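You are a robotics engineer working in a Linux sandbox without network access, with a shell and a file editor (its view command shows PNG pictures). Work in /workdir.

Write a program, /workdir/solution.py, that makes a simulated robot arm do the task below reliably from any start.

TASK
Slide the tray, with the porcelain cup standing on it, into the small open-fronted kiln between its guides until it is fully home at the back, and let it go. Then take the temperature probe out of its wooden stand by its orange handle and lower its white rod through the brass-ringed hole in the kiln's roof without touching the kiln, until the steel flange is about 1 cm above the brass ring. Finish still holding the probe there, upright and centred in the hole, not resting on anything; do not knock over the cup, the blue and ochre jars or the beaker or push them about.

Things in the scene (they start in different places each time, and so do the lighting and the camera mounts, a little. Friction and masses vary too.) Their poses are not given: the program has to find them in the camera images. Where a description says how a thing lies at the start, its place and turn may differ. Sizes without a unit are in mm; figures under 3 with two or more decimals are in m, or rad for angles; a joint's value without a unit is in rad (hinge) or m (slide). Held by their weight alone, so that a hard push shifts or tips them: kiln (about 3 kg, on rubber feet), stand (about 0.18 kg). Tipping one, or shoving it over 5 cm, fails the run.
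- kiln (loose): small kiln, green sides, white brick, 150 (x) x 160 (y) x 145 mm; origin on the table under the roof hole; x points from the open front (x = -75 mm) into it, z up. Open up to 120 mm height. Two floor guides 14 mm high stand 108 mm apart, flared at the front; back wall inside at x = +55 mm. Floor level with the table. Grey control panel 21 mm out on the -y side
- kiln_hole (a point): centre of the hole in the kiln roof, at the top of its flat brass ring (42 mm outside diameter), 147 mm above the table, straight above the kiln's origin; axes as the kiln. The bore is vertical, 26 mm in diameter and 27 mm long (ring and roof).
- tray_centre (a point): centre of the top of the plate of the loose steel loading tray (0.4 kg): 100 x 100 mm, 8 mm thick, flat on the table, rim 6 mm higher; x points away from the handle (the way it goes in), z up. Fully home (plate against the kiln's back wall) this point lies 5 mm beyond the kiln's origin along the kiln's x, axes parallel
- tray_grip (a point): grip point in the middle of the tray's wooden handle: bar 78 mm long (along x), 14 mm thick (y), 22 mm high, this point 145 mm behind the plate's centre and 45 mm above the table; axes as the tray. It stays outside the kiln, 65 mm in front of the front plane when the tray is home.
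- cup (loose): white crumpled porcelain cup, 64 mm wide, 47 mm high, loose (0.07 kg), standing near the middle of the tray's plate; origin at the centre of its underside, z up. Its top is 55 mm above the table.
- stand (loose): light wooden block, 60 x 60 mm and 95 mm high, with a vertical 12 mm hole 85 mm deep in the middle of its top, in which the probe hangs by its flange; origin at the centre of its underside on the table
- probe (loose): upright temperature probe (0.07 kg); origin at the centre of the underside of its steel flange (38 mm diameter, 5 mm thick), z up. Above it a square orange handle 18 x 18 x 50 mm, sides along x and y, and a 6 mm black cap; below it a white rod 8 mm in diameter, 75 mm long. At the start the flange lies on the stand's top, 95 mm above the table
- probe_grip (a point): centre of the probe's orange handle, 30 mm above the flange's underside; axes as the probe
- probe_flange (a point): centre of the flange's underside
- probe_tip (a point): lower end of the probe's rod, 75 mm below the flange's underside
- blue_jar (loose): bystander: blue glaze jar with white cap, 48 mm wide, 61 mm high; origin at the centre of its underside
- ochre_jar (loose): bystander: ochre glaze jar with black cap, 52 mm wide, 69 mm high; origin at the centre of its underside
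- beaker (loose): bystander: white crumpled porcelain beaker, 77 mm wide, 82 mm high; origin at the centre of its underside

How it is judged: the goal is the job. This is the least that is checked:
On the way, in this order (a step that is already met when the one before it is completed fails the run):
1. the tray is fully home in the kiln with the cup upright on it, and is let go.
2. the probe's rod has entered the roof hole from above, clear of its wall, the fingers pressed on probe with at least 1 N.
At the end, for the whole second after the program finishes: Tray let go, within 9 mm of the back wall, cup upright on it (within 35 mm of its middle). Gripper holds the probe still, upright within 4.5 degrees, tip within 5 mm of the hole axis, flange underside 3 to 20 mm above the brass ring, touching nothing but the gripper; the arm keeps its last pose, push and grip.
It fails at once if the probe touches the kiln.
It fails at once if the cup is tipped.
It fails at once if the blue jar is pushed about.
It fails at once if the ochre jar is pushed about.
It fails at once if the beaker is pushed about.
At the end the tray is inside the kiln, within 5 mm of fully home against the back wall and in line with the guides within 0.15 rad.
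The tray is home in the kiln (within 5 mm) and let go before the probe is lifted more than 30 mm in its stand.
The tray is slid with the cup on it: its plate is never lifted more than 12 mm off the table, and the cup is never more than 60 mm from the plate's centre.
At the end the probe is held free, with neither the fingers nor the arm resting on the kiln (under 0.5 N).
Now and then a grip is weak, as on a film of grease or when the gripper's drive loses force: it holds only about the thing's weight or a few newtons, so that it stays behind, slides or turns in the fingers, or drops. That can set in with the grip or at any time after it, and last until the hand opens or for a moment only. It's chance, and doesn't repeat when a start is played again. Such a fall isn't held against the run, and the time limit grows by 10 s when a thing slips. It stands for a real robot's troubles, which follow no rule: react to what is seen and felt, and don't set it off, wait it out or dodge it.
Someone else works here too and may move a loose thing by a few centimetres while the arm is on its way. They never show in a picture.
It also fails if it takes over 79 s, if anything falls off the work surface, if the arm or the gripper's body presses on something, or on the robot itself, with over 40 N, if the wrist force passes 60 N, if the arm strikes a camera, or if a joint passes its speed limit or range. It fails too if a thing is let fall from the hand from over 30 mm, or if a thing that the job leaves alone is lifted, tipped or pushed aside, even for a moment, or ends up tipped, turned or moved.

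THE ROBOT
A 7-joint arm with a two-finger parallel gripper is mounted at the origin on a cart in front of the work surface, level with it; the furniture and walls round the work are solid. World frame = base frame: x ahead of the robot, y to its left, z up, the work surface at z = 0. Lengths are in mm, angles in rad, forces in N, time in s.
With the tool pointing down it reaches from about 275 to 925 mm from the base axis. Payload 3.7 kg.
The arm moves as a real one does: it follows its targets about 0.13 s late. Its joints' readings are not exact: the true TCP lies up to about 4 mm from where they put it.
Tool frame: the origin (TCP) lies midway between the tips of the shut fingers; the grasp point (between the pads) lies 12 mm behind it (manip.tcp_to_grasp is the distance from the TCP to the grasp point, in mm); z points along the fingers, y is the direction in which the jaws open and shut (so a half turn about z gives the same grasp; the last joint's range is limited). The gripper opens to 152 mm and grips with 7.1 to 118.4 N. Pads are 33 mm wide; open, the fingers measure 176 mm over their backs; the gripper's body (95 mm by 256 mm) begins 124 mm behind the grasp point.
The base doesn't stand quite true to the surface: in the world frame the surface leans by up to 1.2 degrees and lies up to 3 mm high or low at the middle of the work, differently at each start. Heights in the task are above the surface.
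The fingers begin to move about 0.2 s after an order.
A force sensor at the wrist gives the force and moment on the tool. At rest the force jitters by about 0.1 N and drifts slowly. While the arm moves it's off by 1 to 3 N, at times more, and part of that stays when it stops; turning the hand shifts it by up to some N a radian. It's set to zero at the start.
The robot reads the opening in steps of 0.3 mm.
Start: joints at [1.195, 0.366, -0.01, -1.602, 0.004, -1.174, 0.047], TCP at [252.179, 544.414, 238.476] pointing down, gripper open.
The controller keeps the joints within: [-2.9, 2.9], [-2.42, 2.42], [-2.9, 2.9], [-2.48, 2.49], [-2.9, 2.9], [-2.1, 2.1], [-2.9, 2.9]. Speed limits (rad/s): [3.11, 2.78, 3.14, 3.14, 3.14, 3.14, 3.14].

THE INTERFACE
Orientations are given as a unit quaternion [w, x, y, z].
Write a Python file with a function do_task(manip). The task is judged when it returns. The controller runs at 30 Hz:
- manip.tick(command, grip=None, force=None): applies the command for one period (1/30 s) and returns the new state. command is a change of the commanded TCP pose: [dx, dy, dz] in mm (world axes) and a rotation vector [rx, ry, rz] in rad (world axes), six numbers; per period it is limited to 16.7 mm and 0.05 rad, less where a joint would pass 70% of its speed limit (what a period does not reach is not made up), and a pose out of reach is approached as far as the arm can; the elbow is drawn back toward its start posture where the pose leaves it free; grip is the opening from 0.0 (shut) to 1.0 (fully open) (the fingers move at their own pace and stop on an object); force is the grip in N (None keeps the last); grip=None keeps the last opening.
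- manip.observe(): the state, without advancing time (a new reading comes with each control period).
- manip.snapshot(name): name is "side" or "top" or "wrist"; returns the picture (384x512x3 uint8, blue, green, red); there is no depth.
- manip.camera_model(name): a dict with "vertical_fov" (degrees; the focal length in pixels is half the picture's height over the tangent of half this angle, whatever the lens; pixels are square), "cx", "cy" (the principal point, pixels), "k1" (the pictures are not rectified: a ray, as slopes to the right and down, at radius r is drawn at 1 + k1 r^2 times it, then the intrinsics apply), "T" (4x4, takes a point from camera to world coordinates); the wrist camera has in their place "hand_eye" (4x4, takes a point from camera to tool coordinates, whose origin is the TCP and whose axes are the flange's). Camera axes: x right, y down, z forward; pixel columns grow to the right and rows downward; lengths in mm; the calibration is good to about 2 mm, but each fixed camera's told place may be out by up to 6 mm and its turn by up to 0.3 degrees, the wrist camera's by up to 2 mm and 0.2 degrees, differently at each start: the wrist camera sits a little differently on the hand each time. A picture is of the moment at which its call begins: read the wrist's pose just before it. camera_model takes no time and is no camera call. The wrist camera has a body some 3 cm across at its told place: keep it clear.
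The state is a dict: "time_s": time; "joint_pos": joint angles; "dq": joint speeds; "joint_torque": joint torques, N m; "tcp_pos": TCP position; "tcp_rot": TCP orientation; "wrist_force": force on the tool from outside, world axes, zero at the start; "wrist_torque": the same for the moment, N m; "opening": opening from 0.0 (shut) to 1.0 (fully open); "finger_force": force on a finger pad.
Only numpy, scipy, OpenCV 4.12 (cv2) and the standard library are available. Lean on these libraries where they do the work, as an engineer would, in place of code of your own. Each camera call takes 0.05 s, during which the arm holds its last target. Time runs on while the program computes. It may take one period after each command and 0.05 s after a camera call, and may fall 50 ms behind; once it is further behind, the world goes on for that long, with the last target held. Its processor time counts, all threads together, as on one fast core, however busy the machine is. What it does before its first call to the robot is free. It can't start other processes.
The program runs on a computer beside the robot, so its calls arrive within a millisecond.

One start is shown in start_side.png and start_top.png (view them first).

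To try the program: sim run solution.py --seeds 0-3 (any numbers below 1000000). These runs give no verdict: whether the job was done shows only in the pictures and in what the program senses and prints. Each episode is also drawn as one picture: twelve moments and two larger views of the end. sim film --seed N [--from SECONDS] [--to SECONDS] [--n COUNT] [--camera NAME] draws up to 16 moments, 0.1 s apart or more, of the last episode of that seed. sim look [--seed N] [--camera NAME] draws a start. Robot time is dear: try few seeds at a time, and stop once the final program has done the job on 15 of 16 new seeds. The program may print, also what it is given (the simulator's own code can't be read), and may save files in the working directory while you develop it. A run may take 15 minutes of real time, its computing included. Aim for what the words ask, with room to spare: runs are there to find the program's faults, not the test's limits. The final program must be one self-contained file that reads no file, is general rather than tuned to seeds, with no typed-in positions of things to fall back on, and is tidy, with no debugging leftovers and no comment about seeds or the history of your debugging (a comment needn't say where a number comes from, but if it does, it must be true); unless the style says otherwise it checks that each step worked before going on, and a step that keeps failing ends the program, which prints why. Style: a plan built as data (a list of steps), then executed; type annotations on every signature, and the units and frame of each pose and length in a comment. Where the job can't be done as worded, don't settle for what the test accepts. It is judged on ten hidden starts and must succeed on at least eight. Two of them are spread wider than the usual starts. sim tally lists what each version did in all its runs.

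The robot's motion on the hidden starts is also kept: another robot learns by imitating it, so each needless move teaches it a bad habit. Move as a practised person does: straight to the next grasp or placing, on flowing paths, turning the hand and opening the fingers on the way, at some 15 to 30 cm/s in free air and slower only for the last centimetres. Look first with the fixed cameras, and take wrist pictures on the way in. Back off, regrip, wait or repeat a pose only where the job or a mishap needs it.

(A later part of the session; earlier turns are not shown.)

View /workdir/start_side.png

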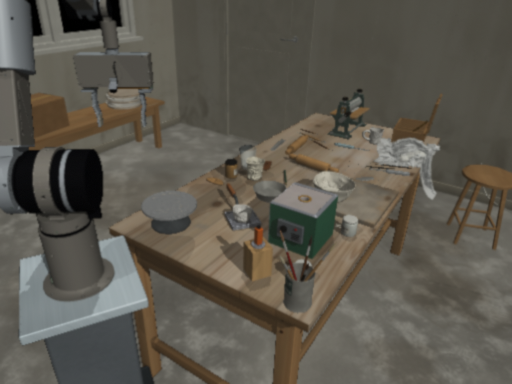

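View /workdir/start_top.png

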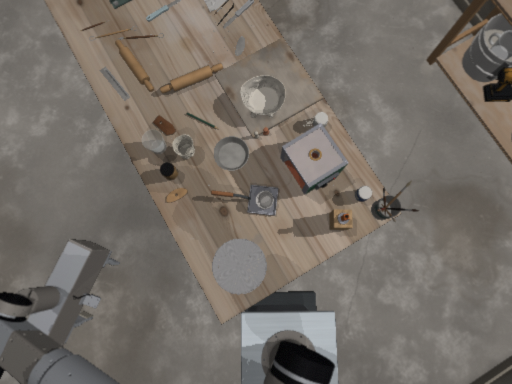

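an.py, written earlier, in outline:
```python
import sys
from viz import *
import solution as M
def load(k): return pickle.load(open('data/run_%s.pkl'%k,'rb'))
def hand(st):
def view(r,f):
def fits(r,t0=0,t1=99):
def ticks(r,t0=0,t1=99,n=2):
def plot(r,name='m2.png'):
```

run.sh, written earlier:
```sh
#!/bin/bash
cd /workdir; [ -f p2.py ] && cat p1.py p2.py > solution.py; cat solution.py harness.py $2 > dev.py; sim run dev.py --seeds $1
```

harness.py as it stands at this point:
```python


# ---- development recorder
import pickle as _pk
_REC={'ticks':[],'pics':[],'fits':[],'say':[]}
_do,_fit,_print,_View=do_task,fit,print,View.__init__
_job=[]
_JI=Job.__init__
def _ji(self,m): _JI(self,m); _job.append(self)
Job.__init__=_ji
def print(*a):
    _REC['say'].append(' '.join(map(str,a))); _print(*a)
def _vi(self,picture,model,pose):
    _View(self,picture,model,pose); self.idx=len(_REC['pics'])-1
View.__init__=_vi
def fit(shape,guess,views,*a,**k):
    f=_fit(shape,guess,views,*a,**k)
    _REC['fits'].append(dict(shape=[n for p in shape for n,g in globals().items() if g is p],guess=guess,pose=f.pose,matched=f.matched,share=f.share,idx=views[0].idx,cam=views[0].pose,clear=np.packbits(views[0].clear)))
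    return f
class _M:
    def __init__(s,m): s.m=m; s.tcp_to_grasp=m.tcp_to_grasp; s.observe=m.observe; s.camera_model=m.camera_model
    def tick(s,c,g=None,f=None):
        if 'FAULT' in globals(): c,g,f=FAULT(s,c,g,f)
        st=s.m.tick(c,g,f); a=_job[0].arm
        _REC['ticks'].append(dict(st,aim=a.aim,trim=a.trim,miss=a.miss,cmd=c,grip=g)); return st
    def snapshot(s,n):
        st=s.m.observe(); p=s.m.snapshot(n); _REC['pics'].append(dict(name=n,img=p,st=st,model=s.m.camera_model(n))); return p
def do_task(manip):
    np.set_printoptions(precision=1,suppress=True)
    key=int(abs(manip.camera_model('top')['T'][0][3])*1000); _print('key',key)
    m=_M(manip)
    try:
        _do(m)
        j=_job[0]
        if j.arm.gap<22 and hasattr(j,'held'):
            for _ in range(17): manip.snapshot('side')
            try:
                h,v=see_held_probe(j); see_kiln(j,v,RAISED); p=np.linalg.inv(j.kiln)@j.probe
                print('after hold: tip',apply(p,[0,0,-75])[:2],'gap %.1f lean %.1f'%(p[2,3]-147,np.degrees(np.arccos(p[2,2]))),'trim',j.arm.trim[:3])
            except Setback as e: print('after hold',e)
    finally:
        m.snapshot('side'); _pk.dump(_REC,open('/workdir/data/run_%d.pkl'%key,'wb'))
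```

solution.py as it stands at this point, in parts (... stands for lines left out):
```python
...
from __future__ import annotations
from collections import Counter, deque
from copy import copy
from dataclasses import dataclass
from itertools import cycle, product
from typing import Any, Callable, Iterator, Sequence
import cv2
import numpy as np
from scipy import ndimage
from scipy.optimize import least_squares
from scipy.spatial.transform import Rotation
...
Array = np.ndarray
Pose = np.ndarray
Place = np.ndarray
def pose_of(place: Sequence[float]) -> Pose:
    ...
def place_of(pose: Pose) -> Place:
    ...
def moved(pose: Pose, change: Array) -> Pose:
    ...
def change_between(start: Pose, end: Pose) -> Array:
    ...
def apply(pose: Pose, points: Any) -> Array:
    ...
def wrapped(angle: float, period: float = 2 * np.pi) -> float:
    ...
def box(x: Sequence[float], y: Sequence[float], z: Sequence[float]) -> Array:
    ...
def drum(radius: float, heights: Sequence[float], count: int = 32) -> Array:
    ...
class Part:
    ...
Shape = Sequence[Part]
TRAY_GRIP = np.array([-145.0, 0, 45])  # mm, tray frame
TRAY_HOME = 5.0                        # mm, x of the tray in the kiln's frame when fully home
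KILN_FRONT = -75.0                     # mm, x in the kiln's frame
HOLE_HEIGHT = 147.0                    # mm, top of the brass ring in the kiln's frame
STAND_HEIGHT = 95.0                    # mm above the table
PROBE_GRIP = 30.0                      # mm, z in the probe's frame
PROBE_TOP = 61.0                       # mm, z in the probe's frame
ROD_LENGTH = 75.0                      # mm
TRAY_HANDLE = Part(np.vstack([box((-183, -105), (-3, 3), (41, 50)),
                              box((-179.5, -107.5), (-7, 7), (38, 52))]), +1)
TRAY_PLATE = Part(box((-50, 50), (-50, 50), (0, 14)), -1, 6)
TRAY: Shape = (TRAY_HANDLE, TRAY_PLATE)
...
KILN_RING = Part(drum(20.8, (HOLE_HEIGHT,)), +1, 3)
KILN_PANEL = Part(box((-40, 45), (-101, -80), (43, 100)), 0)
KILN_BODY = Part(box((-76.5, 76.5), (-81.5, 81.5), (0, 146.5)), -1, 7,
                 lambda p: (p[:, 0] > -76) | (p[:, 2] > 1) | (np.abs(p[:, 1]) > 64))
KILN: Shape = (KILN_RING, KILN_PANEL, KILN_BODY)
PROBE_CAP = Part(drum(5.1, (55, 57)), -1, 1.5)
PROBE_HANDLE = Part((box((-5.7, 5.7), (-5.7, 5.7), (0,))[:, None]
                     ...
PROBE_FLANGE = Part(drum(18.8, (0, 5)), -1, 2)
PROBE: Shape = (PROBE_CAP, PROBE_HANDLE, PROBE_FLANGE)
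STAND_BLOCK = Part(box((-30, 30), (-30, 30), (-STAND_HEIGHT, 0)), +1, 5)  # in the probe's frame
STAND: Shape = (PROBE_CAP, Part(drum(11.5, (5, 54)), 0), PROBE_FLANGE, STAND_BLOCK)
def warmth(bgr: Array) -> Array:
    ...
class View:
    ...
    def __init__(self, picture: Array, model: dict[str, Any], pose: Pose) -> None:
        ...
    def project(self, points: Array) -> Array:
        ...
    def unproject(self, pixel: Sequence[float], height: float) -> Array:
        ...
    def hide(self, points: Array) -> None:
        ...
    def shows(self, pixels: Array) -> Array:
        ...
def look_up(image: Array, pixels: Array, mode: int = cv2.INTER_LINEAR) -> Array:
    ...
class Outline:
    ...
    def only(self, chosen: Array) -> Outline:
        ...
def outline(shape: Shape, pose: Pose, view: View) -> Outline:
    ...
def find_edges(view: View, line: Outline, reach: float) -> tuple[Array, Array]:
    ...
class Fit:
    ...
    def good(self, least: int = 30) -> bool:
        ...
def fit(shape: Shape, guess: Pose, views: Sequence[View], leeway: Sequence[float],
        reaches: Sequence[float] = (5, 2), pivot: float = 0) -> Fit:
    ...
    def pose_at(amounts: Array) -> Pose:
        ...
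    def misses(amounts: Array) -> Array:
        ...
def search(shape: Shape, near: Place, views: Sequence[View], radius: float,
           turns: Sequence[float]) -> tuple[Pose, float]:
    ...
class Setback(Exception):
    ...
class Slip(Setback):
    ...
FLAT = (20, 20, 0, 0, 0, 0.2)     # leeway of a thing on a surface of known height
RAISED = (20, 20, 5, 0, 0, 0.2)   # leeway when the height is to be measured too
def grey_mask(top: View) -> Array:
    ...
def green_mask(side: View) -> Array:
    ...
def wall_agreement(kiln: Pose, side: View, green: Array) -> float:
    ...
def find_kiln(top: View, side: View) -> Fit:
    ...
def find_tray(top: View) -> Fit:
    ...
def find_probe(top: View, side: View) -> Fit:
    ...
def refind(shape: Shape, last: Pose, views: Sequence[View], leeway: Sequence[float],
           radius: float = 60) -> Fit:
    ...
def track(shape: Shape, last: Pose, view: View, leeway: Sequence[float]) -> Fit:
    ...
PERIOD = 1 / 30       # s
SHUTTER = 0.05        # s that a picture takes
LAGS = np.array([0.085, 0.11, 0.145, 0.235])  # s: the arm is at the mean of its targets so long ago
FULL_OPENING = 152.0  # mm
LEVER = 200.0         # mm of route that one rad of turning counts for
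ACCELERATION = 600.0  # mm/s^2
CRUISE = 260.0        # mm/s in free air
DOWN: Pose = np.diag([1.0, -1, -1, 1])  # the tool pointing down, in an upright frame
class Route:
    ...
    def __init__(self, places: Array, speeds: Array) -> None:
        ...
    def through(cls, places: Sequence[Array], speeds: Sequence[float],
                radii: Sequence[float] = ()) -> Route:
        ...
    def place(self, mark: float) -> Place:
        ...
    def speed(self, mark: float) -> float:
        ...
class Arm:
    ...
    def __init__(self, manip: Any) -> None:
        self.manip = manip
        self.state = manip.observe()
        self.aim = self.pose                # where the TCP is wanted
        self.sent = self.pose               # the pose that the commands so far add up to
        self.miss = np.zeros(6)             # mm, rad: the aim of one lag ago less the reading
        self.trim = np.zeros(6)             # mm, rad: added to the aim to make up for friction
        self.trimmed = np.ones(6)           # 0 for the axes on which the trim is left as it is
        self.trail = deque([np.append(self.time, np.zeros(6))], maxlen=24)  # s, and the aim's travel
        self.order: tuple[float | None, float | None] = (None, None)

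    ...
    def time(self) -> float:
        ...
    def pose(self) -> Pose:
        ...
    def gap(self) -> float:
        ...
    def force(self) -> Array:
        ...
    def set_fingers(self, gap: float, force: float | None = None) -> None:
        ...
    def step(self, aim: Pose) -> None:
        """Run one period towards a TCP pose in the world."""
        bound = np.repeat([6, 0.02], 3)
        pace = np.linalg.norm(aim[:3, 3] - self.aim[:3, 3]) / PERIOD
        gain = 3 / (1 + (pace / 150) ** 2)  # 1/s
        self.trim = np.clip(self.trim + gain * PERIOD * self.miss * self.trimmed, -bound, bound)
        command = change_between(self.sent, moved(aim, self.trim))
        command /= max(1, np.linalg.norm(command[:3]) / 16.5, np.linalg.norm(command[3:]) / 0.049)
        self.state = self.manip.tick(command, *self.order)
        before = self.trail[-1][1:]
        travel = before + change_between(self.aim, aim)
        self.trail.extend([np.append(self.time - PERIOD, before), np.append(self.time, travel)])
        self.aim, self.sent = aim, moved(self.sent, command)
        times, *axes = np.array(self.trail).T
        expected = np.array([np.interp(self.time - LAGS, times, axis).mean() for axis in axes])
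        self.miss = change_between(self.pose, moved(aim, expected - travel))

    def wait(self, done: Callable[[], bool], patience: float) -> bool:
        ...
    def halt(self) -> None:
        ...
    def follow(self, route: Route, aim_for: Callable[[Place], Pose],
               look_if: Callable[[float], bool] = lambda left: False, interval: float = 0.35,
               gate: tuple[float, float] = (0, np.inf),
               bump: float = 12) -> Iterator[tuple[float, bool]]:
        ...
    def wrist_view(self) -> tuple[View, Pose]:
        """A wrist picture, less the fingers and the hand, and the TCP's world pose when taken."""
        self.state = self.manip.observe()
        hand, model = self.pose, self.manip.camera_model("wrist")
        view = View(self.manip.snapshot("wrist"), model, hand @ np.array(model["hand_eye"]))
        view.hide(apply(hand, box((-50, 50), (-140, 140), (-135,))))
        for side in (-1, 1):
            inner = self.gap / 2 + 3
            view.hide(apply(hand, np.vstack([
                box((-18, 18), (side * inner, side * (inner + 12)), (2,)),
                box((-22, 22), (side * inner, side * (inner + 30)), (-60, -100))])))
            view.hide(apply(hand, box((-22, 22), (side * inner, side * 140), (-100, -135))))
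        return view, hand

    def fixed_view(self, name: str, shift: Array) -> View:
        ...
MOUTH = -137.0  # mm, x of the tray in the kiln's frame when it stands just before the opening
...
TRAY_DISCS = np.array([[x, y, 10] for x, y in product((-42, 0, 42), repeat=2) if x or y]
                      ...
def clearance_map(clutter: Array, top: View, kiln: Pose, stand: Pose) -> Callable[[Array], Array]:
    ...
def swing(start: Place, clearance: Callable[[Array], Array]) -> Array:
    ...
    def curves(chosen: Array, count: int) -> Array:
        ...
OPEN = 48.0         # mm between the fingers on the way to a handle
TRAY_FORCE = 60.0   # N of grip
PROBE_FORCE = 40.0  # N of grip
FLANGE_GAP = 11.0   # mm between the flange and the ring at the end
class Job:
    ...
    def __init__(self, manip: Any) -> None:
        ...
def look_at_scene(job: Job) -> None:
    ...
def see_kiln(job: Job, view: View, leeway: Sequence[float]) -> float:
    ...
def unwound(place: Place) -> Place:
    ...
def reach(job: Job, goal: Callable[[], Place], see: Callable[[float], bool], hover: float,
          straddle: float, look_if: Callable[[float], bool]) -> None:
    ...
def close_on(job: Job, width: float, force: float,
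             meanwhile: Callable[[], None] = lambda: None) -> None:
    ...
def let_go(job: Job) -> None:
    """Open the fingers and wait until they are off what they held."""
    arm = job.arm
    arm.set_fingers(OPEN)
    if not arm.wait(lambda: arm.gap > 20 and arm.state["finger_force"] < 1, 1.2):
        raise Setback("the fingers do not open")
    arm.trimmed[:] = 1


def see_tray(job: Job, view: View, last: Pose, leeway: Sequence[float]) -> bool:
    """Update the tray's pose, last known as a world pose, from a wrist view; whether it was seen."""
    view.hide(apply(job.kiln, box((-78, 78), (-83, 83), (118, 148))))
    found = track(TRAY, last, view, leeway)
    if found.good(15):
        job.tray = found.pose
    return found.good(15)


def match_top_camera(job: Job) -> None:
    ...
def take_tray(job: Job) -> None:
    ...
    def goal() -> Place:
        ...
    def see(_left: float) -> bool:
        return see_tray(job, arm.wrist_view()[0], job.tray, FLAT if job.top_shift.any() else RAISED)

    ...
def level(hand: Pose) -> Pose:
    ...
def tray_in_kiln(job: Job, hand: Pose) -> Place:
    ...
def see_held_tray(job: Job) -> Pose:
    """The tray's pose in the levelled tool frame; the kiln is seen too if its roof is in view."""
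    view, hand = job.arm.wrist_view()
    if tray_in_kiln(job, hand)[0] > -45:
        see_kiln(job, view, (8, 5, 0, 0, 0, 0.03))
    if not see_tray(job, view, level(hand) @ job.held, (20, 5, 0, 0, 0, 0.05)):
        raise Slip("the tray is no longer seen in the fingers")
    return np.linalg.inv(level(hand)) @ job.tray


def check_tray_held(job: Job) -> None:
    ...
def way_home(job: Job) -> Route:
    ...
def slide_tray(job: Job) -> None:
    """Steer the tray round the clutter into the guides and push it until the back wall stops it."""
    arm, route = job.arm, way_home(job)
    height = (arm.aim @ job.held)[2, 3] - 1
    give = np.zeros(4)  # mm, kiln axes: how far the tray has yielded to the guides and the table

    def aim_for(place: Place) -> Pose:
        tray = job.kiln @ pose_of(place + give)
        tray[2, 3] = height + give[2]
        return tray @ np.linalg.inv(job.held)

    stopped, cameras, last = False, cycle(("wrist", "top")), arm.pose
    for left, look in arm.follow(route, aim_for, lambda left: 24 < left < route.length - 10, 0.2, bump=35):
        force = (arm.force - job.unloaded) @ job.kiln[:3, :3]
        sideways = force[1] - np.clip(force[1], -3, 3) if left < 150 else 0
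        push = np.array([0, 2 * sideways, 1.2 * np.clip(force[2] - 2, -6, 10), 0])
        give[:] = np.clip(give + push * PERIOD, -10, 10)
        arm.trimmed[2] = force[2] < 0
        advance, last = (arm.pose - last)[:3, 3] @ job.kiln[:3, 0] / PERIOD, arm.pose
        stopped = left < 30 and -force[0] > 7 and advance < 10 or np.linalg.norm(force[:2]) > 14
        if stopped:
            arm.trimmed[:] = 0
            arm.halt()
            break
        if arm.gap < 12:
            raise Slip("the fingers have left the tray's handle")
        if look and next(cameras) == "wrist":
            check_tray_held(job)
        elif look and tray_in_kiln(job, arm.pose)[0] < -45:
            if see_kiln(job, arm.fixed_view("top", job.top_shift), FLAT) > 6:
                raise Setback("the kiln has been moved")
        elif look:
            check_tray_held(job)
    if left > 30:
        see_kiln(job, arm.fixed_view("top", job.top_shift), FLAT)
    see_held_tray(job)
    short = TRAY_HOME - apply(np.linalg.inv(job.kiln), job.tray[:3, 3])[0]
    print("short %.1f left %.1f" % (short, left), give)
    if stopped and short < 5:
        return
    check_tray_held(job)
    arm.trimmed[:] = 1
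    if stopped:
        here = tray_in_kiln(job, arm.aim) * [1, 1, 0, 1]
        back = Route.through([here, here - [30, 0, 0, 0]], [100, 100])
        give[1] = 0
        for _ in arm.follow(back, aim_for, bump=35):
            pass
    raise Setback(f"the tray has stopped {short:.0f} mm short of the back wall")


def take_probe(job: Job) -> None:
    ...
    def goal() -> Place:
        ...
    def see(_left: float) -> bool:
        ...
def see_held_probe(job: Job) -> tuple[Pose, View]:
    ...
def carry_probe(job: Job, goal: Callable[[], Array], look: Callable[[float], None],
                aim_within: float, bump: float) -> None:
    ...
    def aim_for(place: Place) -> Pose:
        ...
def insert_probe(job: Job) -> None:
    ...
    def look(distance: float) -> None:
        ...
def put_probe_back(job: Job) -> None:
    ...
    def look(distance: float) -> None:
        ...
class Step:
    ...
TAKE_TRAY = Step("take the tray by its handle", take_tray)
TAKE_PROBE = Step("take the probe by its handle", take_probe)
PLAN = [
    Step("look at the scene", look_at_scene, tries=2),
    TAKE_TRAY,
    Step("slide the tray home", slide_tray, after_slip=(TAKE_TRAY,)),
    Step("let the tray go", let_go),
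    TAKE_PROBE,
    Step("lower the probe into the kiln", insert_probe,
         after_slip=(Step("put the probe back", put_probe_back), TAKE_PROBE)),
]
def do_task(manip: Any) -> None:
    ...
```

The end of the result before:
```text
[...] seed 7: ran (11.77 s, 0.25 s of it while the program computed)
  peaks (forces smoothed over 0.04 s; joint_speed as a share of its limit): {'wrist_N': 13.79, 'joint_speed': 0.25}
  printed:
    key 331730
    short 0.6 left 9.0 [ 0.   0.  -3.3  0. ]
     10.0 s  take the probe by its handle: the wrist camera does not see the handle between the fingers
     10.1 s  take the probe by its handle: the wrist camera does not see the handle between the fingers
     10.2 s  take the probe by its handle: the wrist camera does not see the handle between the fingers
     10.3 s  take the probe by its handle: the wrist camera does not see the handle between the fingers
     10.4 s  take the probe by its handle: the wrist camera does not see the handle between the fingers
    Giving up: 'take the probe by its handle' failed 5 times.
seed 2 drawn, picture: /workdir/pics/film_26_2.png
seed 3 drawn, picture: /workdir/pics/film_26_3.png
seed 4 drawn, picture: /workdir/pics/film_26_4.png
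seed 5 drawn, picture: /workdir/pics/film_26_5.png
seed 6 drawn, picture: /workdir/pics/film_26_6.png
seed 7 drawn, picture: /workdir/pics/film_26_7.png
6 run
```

```bash
cd /workdir; python3 -c "
from an import *
r=load(348301);fits(r,6.2,12.3)
t=lambda f:r['pics'][f['idx']]['st']['time_s']
a=[i for i,f in enumerate(r['fits']) if 6.2<t(f)<6.9][-5:];b=[i for i,f in enumerate(r['fits']) if 10.5<t(f)<12.3 and len(f['shape'])>=3][::3][:7]
sheet([overlay(M,view(r,r['fits'][i]),[([getattr(M,x) for x in r['fits'][i]['shape']],r['fits'][i]['pose'])],480/c,c) for i,c in [(i,400) for i in a]+[(i,160) for i in b]],4)
r=load(362143);ticks(r,12.0,13.2,1)
"
```

View /workdir/m.png

```text
23 6.38 top RIN+PAN+BOD KILN [ 639.13 -150.44    6.42  -61.89] 114 0.99 hand [204.    2.1  26.1] yaw -0.3 pitch 0.0
24 6.59 wri RIN+PAN+BOD KILN [ 636.46 -150.02    6.42  -62.18] 36 0.75 hand [178.7   3.5  26.2] yaw -0.0 pitch -0.0
25 6.59 wri RIN+PAN+BOD KILN [ 617.08 -131.94    6.42  -80.27] 12 0.14 hand [153.6  12.2  26.2] yaw 18.1 pitch -0.0
26 6.59 wri HAN+PLA TRAY [ 621.27 -115.93    2.02  -62.14] 40 0.98 hand [141.4   1.   30.6] yaw -0.1 pitch -0.0
27 6.80 wri RIN+PAN+BOD KILN [ 636.1  -149.83    6.42  -62.37] 45 0.82 hand [160.4   2.7  26.1] yaw 0.1 pitch -0.0
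28 6.80 wri HAN+PLA TRAY [ 629.32 -131.81    2.    -61.91] 12 1.00 hand [141.3   0.3  30.5] yaw -0.4 pitch -0.0
29 7.12 top RIN+PAN+BOD KILN [ 639.05 -150.3     6.42  -61.94] 103 0.90 hand [150.1  -0.   26. ] yaw -0.3 pitch -0.0
30 7.17 wri HAN+PLA TRAY [ 621.27 -115.93    2.02  -62.14] 0 0.00 hand [111.3  -0.1  30.3] yaw -0.1 pitch -0.0
31 7.17 wri HAN+PLA TRAY [ 635.3  -142.29    2.02  -61.52] 14 1.00 hand [141.2  -0.3  30.3] yaw -0.7 pitch -0.0
32 7.25 wri HAN+PLA TRAY [ 621.27 -115.93    2.02  -62.14] 0 0.00 hand [111.3  -0.1  30.2] yaw -0.1 pitch -0.1
33 7.25 wri HAN+PLA TRAY [ 635.41 -142.17    2.02  -61.42] 14 1.00 hand [141.1  -0.3  30.2] yaw -0.8 pitch -0.1
34 7.50 wri HAN+PLA TRAY [ 621.27 -115.93    2.02  -62.14] 0 0.00 hand [112.4  -3.4  36.1] yaw 0.1 pitch -0.3
35 7.50 wri HAN+PLA TRAY [ 632.87 -143.68    2.02  -62.87] 16 1.00 hand [142.4  -0.7  36. ] yaw 0.8 pitch -0.3
36 7.78 wri HAN+PLA TRAY [ 634.83 -142.52    2.02  -61.67] 20 1.00 hand [136.8   2.   81.7] yaw -0.7 pitch 0.0
37 8.07 wri HAN+PLA TRAY [ 634.43 -143.11    2.02  -61.99] 24 1.00 hand [144.1   1.4  83.6] yaw -0.8 pitch 0.2
38 8.55 top RIN+PAN+BOD KILN [ 639.04 -150.33    6.42  -61.92] 104 0.90 hand [156.8  -0.1  28.3] yaw 0.3 pitch -0.0
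39 8.90 wri RIN+PAN+BOD KILN [ 638.95 -149.15    6.42  -62.32] 68 0.73 hand [152.4  -2.2  27.9] yaw 0.3 pitch -0.1
40 8.90 wri RIN+PAN+BOD KILN [ 634.11 -146.75    6.42  -62.63] 21 0.24 hand [148.   1.  28.] yaw 0.6 pitch -0.1
41 8.90 wri HAN+PLA TRAY [ 633.52 -143.59    2.02  -61.52] 17 1.00 hand [145.   -0.   32.4] yaw -0.5 pitch -0.1
42 9.58 wri RIN+PAN+BOD KILN [ 636.62 -150.86    6.42  -62.45] 77 0.88 hand [140.9   3.6  28.3] yaw -0.6 pitch -0.2
43 9.58 wri HAN+PLA TRAY [ 641.55 -152.99    2.78  -62.63] 17 1.00 hand [145.    0.2  31.9] yaw -0.4 pitch -0.2
44 11.07 wri CAP+FLA+BLO PROB [ 407.1  -113.64   95.48   19.81] 131 1.00 hand [  5.  141.6 121.1] yaw -84.1 pitch 0.4
45 11.07 wri CAP+HAN+FLA PROB [ 407.23 -113.74   95.48  -72.64] 153 1.00 hand [  5.2 141.5 121.1] yaw 8.3 pitch 0.4
46 11.07 wri CAP+HAN+FLA PROB [ 407.29 -113.64   95.48 -103.44] 122 0.80 hand [  5.1 141.4 121.1] yaw 39.1 pitch 0.4
47 11.07 wri CAP+HAN+FLA PROB [ 407.12 -113.8    95.48  -51.88] 116 0.75 hand [  5.2 141.6 121.1] yaw -12.5 pitch 0.4
48 11.35 wri CAP+FLA+BLO PROB [ 408.58 -112.54   95.38   19.84] 117 1.00 hand [  5.4  63.8 122.6] yaw -87.8 pitch 0.2
49 11.35 wri CAP+HAN+FLA PROB [ 408.84 -112.51   95.38  -73.31] 125 1.00 hand [  5.5  63.5 122.6] yaw 5.3 pitch 0.2
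50 11.35 wri CAP+HAN+FLA PROB [ 408.82 -112.54   95.38  -77.12] 127 0.99 hand [  5.5  63.5 122.6] yaw 9.1 pitch 0.2
51 11.35 wri CAP+HAN+FLA PROB [ 408.85 -112.45   95.38  -67.75] 121 0.99 hand [  5.4  63.5 122.6] yaw -0.2 pitch 0.2
52 11.63 wri CAP+FLA+BLO PROB [ 410.21 -112.18   98.88   19.23] 94 0.99 hand [-1.  13.4 97.6] yaw -89.4 pitch 0.4
53 11.63 wri CAP+HAN+FLA PROB [ 410.31 -112.22   98.88  -72.1 ] 101 1.00 hand [-1.  13.3 97.6] yaw 0.8 pitch 0.4
54 11.63 wri CAP+HAN+FLA PROB [ 410.49 -112.21   98.88  -75.27] 93 0.94 hand [-0.9 13.2 97.6] yaw 4.0 pitch 0.4
55 11.63 wri CAP+HAN+FLA PROB [ 410.2  -112.33   98.88  -54.45] 83 0.81 hand [-0.9 13.5 97.6] yaw -16.8 pitch 0.4
56 11.92 wri CAP+FLA+BLO PROB [ 410.47 -112.31  101.27   19.21] 58 0.97 hand [-3.6  3.9 44.4] yaw -88.6 pitch 0.5
57 12.17 wri CAP+FLA+BLO PROB [ 410.54 -112.18  100.91   19.3 ] 49 0.96 hand [-1.1 -0.6 17.8] yaw -88.3 pitch 0.0
58 12.25 wri CAP+FLA+BLO PROB [ 410.58 -112.14  100.94   19.38] 53 0.96 hand [ 0.1 -2.4 13.9] yaw -88.2 pitch -0.1
12.03 [ 403.4 -160.   129.3] v  98 miss [-0.   2.9 -0.9] trim [ 1.5  1.5 -1.6] F [ 0.5 -0.  -0.2] gap 47.9 ff 0.0
12.06 [ 403.8 -159.4  126.4] v  90 miss [-0.2  2.5 -0.6] trim [ 1.5  1.8 -1.6] F [ 0.3  0.3 -0.5] gap 47.9 ff 0.0
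12.09 [ 404.1 -158.8  123.8] v  81 miss [-0.5  2.  -0.4] trim [ 1.4  2.  -1.7] F [ 1.3  0.3 -0.2] gap 47.9 ff 0.0
12.12 [ 404.3 -158.   121.6] v  70 miss [-0.8  1.4 -0.9] trim [ 1.4  2.1 -1.7] F [ 0.9  0.9 -1.1] gap 47.9 ff 0.0
12.16 [ 404.5 -157.3  119.8] v  58 miss [-1.   0.7 -0.8] trim [ 1.3  2.2 -1.8] F [ 0.7  1.2 -0.2] gap 47.9 ff 0.0
12.19 [ 404.6 -156.6  118.4] v  46 miss [-1.2 -0.   0.1] trim [ 1.1  2.2 -1.8] F [ 1.   1.2 -0.6] gap 47.9 ff 0.0
12.22 [ 404.8 -156.   117.5] v  35 miss [-1.3 -0.7 -0.1] trim [ 1.   2.1 -1.8] F [ 0.9  0.9 -0.9] gap 47.9 ff 0.0
12.26 [ 404.8 -155.5  116.8] v  25 miss [-1.4 -1.2 -0. ] trim [ 0.9  2.  -1.8] F [ 1.1  1.6 -0.5] gap 47.9 ff 0.0
12.29 [ 404.9 -155.1  116.4] v  16 miss [-1.4 -1.7  0.1] trim [ 0.7  1.8 -1.8] F [ 0.9  1.  -0.6] gap 47.9 ff 0.0
12.32 [ 405.  -154.9  116.2] v  10 miss [-1.5 -2.   0.2] trim [ 0.6  1.6 -1.8] F [1.  1.  0.6] gap 47.9 ff 0.0
12.36 [ 404.9 -154.7  115.9] v   8 miss [-1.5 -2.3  0.3] trim [ 0.4  1.4 -1.8] F [1.1 0.8 0.3] gap 47.9 ff 0.0
12.39 [ 404.8 -154.6  115.7] v   8 miss [-1.5 -2.4  0.4] trim [ 0.3  1.2 -1.7] F [0.9 0.7 0.3] gap 45.4 ff 0.0
12.43 [ 404.7 -154.6  115.5] v   8 miss [-1.4 -2.5  0.6] trim [ 0.1  0.9 -1.7] F [ 0.8  0.8 -0. ] gap 40.4 ff 0.0
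12.46 [ 404.5 -154.6  115.3] v   9 miss [-1.2 -2.5  0.8] trim [ 0.   0.7 -1.6] F [1.  0.7 0. ] gap 34.0 ff 0.0
12.49 [ 404.3 -154.6  115.1] v   8 miss [-1.  -2.5  1. ] trim [-0.1  0.4 -1.5] F [ 0.8  0.5 -0.2] gap 27.2 ff 0.0
12.53 [ 404.1 -154.6  114.9] v   8 miss [-0.8 -2.5  1.2] trim [-0.2  0.2 -1.4] F [ 1.   0.6 -0.1] gap 19.9 ff 0.0
12.56 [ 404.1 -154.7  114.8] v   3 miss [-0.6 -2.5  1.4] trim [-0.2 -0.1 -1.2] F [1.2 2.2 8.7] gap 17.7 ff 40.0
12.59 [ 404.1 -154.7  114.8] v   2 miss [-0.6 -2.4  1.5] trim [-0.3 -0.3 -1.1] F [ 0.6  3.5 14.3] gap 17.7 ff 40.0
12.68 [ 404.2 -154.8  114.7] v   1 miss [-0.6 -2.4  1.6] trim [-0.3 -0.6 -0.9] F [-1.6  5.6 24.7] gap 17.7 ff 40.0
12.71 [ 404.2 -154.8  114.7] v   2 miss [-0.7 -2.3  1.6] trim [-0.4 -0.8 -0.8] F [-1.9  6.7 26.9] gap 17.7 ff 40.0
12.74 [ 404.2 -155.1  114.7] v   9 miss [-0.7 -2.3  1.6] trim [-0.5 -0.9 -0.7] F [ 0.   5.7 24.3] gap 17.7 ff 40.0
12.78 [ 404.2 -155.2  114.7] v   3 miss [-0.8 -2.   1.7] trim [-0.5 -1.1 -0.5] F [ 0.3  4.6 22.9] gap 17.7 ff 40.0
12.81 [ 404.3 -155.2  114.7] v   2 miss [-0.8 -1.9  2. ] trim [-0.6 -1.3 -0.3] F [-0.6  3.6 25.4] gap 17.7 ff 40.0
12.84 [ 404.3 -155.2  114.7] v   1 miss [-0.7 -1.7  2.2] trim [-0.7 -1.4 -0.1] F [-0.2  3.5 31.9] gap 17.7 ff 40.0
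12.88 [ 404.3 -155.2  114.7] v   1 miss [-0.5 -1.   1.6] trim [-0.7 -1.5  0. ] F [-1.2  3.9 30.8] gap 17.7 ff 40.0
12.91 [ 404.3 -155.2  114.8] v   3 miss [-0.4 -0.4  1.2] trim [-0.8 -1.6  0.1] F [-1.5  1.9  7.8] gap 17.7 ff 40.0
12.94 [ 404.7 -155.3  115.2] v  17 miss [-0.3 -0.2  1.7] trim [-0.8 -1.6  0.2] F [ 1.4  0.2 -1. ] gap 17.7 ff 40.0
12.97 [ 404.9 -155.3  115.7] v  16 miss [-0.7 -0.1  2.6] trim [-0.8 -1.6  0.4] F [0.3 0.7 1. ] gap 17.7 ff 40.0
13.01 [ 404.6 -155.1  115.6] v  10 miss [-0.7  0.4  2.6] trim [-0.9 -1.5  0.7] F [1.4 0.8 0.5] gap 17.7 ff 40.0
13.04 [ 403.9 -155.   115.2] v  25 miss [-0.4  0.3  3.1] trim [-0.9 -1.5  1. ] F [ 0.9  0.9 -0.4] gap 17.7 ff 40.0
13.07 [ 403.3 -155.1  115. ] v  18 miss [0.4 0.  2.3] trim [-0.9 -1.5  1.2] F [ 0.   1.1 -2. ] gap 17.7 ff 40.0
13.11 [ 403.5 -155.4  115.3] v  15 miss [0.9 0.  1.7] trim [-0.8 -1.5  1.3] F [ 1.   0.9 -1.7] gap 17.7 ff 40.0
13.14 [ 403.6 -155.7  116.1] v  26 miss [0.8 0.3 1.9] trim [-0.8 -1.5  1.5] F [ 2.   0.5 -1.5] gap 17.7 ff 40.0
13.18 [ 402.8 -155.6  117.4] v  45 miss [0.7 0.6 2.7] trim [-0.7 -1.5  1.6] F [ 2.   0.7 -1.7] gap 17.7 ff 40.0
```

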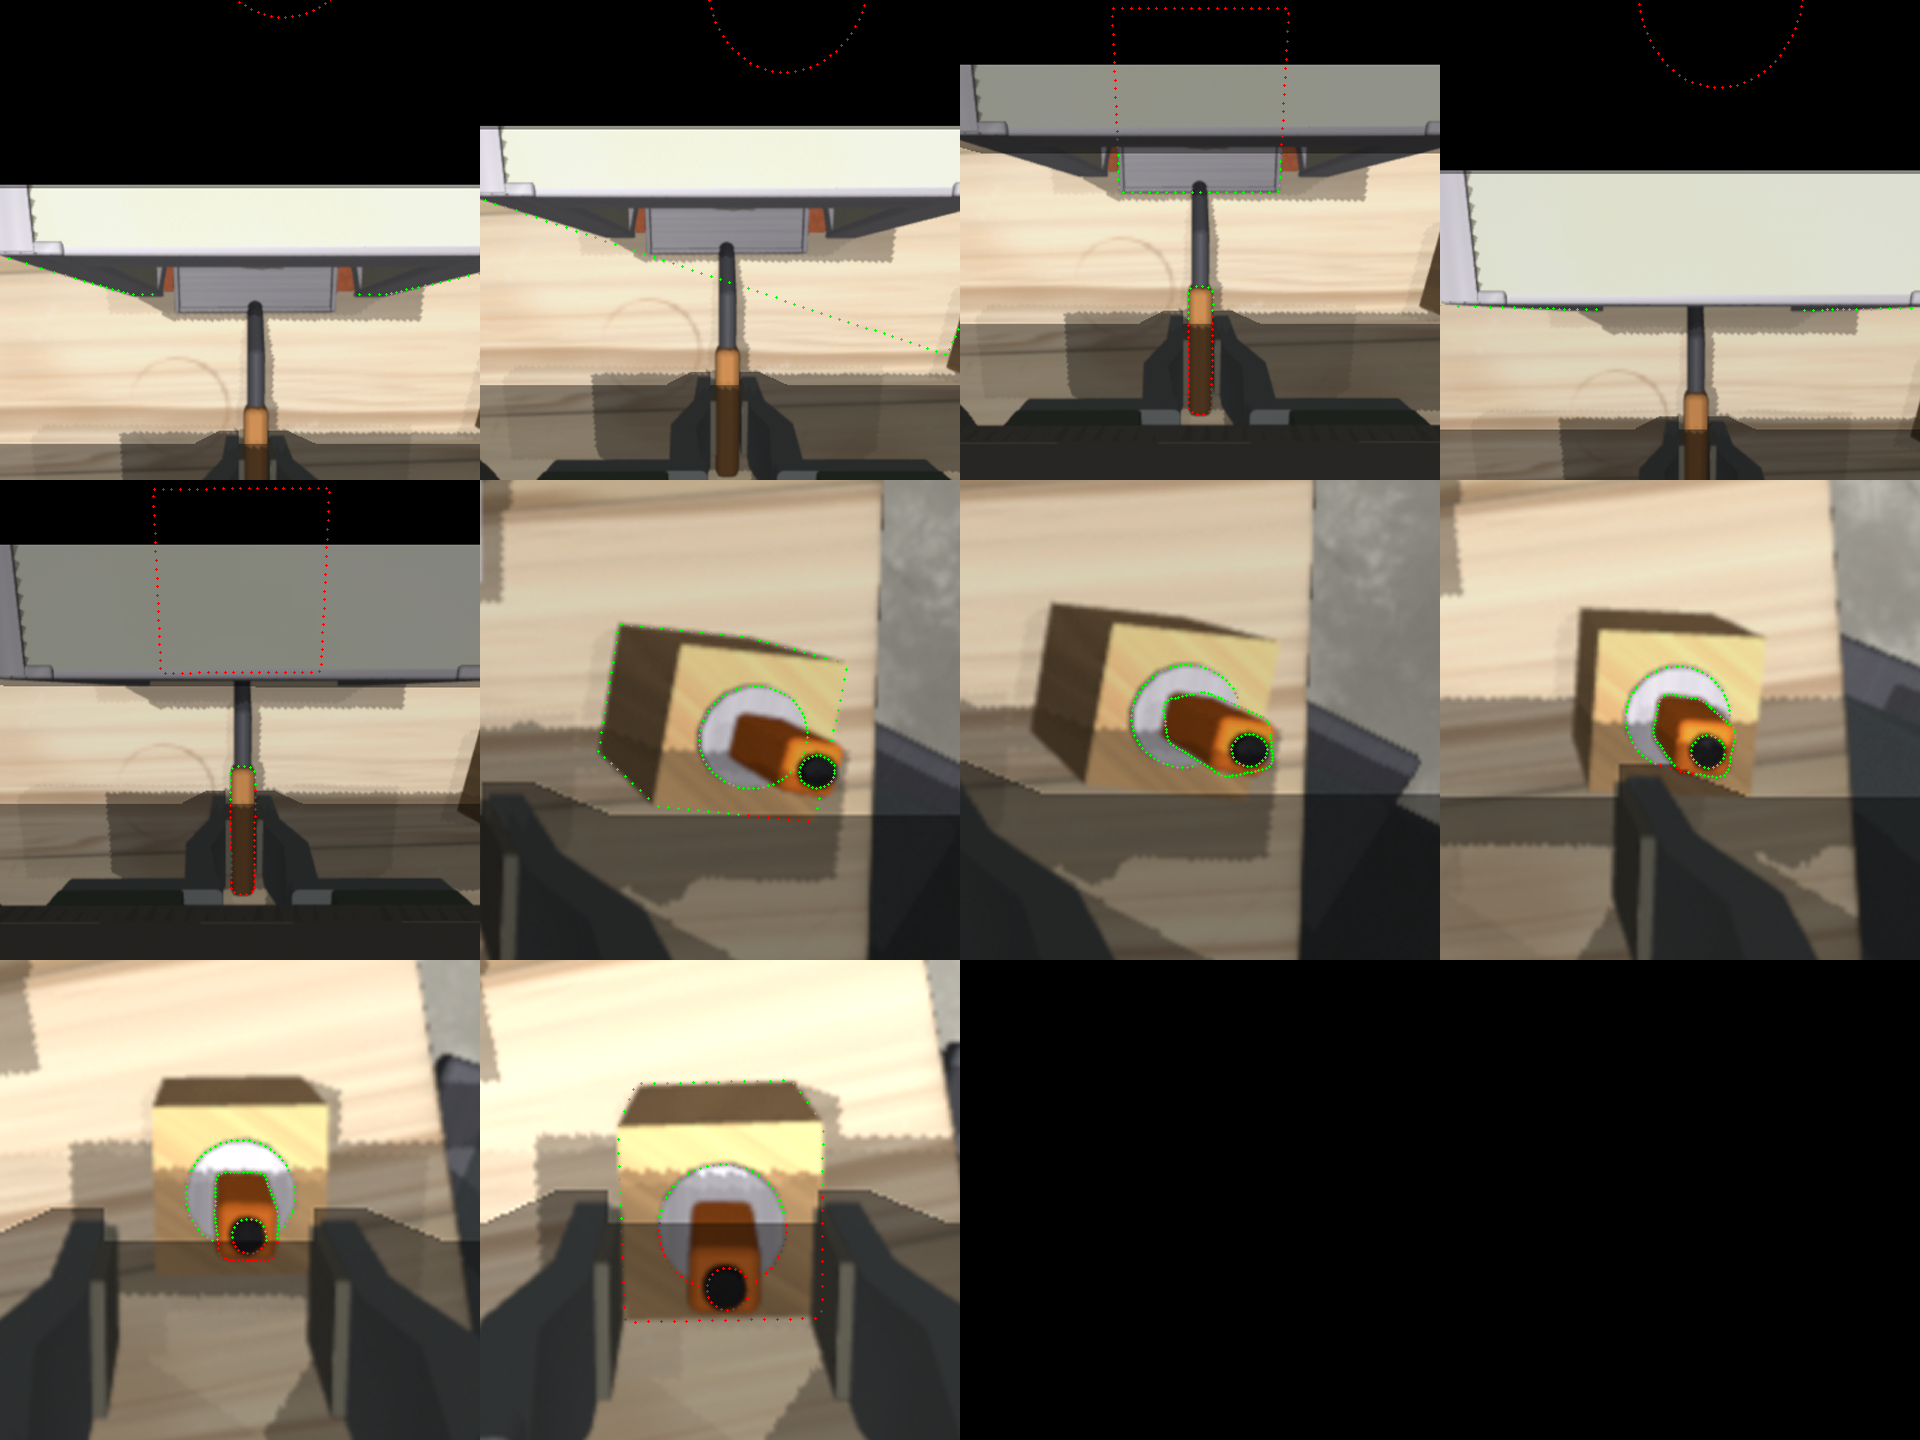

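```bash
cd /workdir; cat > t9.py <<'E'
from an import *
from scipy.signal import lfilter
import glob
res={}
for fn in glob.glob('data/run_*.pkl'):
  r=pickle.load(open(fn,'rb'));T=r['ticks']
  t=np.array([s['time_s'] for s in T]);P=np.array([s['tcp_pos'] for s in T]);C=r['pics'][0]['st']['tcp_pos']+np.cumsum([s['cmd'][:3] for s in T],0)
  tt=np.arange(t[0]-.1,t[-1],.002);k=np.ravel(np.c_[t-1/30+1e-6,t]);v=np.stack([np.r_[C[:1],C[:-1]],C],1).reshape(-1,3)
  u=np.stack([np.interp(tt-.075,k,v[:,i]) for i in range(3)],1)-C[0];a=np.exp(-.002/.069);y=lfilter([1-a],[1,-a],u,axis=0)+C[0]
  D=np.stack([np.interp(t,tt,y[:,i]) for i in range(3)],1)-P
  sp=np.r_[0,np.linalg.norm(np.diff(P,axis=0),axis=1)/np.diff(t)];free=np.array([s['opening']*152>16 for s in T])
  for g,leak in((0,0),(1.5,0),(3,0),(3,2),(3,5),(6,6),(10,15)):
    tr=np.zeros((len(t)+8,3));M_=[]
    for i in range(len(t)):
      m=D[i]-tr[i+8-np.array([3,3,4,7])].mean(0);M_.append(m)
      if i+9<len(tr): tr[i+9]=tr[i+8]+(g*m-leak*tr[i+8])/30
    e=np.linalg.norm(np.array(M_)[:,:2],axis=1);res.setdefault((g,leak),[]).append((e[free&(sp<110)],e[free&(sp<20)]))
for k,v in res.items(): print(k,[np.percentile(np.concatenate([x[j] for x in v]),[50,90,99]) for j in(0,1)])
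E
python3 t9.py
```

```text
(0, 0) [array([1.41, 3.24, 4.53]), array([1.  , 2.13, 2.93])]
(1.5, 0) [array([1.89, 3.54, 4.85]), array([1.63, 3.32, 4.61])]
(3, 0) [array([1.88, 4.18, 5.49]), array([1.67, 3.5 , 4.72])]
(3, 2) [array([1.43, 3.2 , 4.79]), array([1.19, 2.36, 2.97])]
(3, 5) [array([1.25, 2.96, 4.61]), array([1.04, 1.81, 2.85])]
(6, 6) [array([1.2 , 2.91, 5.03]), array([1.01, 1.83, 2.64])]
(10, 15) [array([1.09, 2.66, 4.59]), array([0.87, 1.6 , 2.46])]
```

```bash
cd /workdir; cat p1.py p2.py > solution.py; rm p1.py p2.py; cat > ed.py <<'E'
class Ed:
    def __init__(s,f='solution.py'): s.f=f; s.s=open(f).read()
    def rep(s,a,b):
        assert s.s.count(a)>=1,a
        s.s=s.s.replace(a,b)
    def between(s,a,b,new):
        i=s.s.index(a);j=s.s.index(b,i) if b else len(s.s);s.s=s.s[:i]+new+s.s[j:]
    def save(s): open(s.f,'w').write(s.s)
E
python3 - <<'E'
from ed import *
e=Ed()
e.between("        self.trim = np.zeros(6) ","        self.trail = deque","")
e.between("        bound = np.repeat([6","        command /=","        command = change_between(self.sent, aim)\n")
e.rep("    arm.trimmed[:] = 1\n","")
e.rep("        arm.trimmed[2] = force[2] < 0\n","")
e.rep("            arm.trimmed[:] = 0\n","")
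e.rep("box((-50, 50), (-140, 140), (-135,))","box((-50, 17), (-140, 140), (-115,))")
e.rep("            view.hide(apply(hand, box((-22, 22), (side * inner, side * 140), (-100, -135))))\n","")
e.rep("""    if not see_tray(job, view, level(hand) @ job.held, (20""","""    job.tray = level(hand) @ job.held
    if not see_tray(job, view, (20""")
e.rep("def see_tray(job: Job, view: View, last: Pose, leeway","def see_tray(job: Job, view: View, leeway")
e.rep("Update the tray's pose, last known as a world pose, from","Update the tray's pose from")
e.rep("track(TRAY, last, view, leeway)","track(TRAY, job.tray, view, leeway)")
e.rep("arm.wrist_view()[0], job.tray, FLAT if","arm.wrist_view()[0], FLAT if")
e.save()
e=Ed('harness.py');e.rep("trim=a.trim,","trim=np.zeros(6),");e.rep(",'trim',j.arm.trim[:3]","");e.save()
E
./run.sh 2,4 2>&1| grep -v 'done$'
```

```text
seed 2: ran (17.77 s, 0.4 s of it while the program computed)
  peaks (forces smoothed over 0.04 s; joint_speed as a share of its limit): {'wrist_N': 35.8, 'joint_speed': 0.28}; upsets: ['kiln was moved 19 mm at 6.6 s']
  printed:
    key 324749
    short 13.2 left 20.5 [ 0.   0.  -1.9  0. ]
      7.9 s  slide the tray home: the tray has stopped 13 mm short of the back wall
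    short -0.3 left 17.0 [0.  0.  1.4 0. ]
     11.9 s  lower the probe into the kiln: the hand has met something on its way
     12.2 s  lower the probe into the kiln: the hand has met something on its way
    slip [ 0.5 -0.  -1.9] [ 0.  -0.4  0. ]
    tip 0.1 mm off the axis, flange 11.1 mm above the ring, lean 0.0 deg
    after hold: tip [-0.2 -0. ] gap 10.7 lean 0.1
seed 4: ran (16.65 s, 0.17 s of it while the program computed)
  peaks (forces smoothed over 0.04 s; joint_speed as a share of its limit): {'wrist_N': 38.18, 'joint_speed': 0.3}
  printed:
    key 362143
    short -0.6 left 8.2 [ 0.   0.  -1.5  0. ]
     10.0 s  lower the probe into the kiln: the hand has met something on its way
     10.3 s  lower the probe into the kiln: the hand has met something on its way
    slip [1.  0.1 2. ] [-0.   1.8 -0.1]
    slip [1.  0.  2.2] [-0.   1.8 -0.1]
    slip [1.  0.  2.1] [-0.   1.8 -0.3]
    slip [1.  0.1 2.1] [-0.   1.7 -0.2]
    slip [0.9 0.  2.2] [-0.   1.7 -0.2]
    slip [1.  0.  2.1] [-0.   1.8 -0.1]
    slip [0.9 0.  2.4] [-0.   1.7 -0.1]
    slip [1.  0.1 2.2] [-0.   1.8 -0.2]
    slip [1.1 0.1 2.3] [-0.   1.9 -0.2]
    slip [1.2 0.1 2.4] [-0.   2.2 -0.2]
    slip [1.  0.  2.2] [-0.   1.8 -0.2]
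     13.5 s  lower the probe into the kiln: tip 3.0 mm off the axis, flange 9.4 mm above the ring, lean 1.9 deg
     14.0 s  lower the probe into the kiln: tip 3.8 mm off the axis, flange 7.7 mm above the ring, lean 0.7 deg
    tip 1.1 mm off the axis, flange 9.3 mm above the ring, lean 0.6 deg
    after hold: tip [0.5 0.6] gap 12.0 lean 0.6
seed 2 drawn, picture: /workdir/pics/film_28_2.png
seed 4 drawn, picture: /workdir/pics/film_28_4.png
2 run
```

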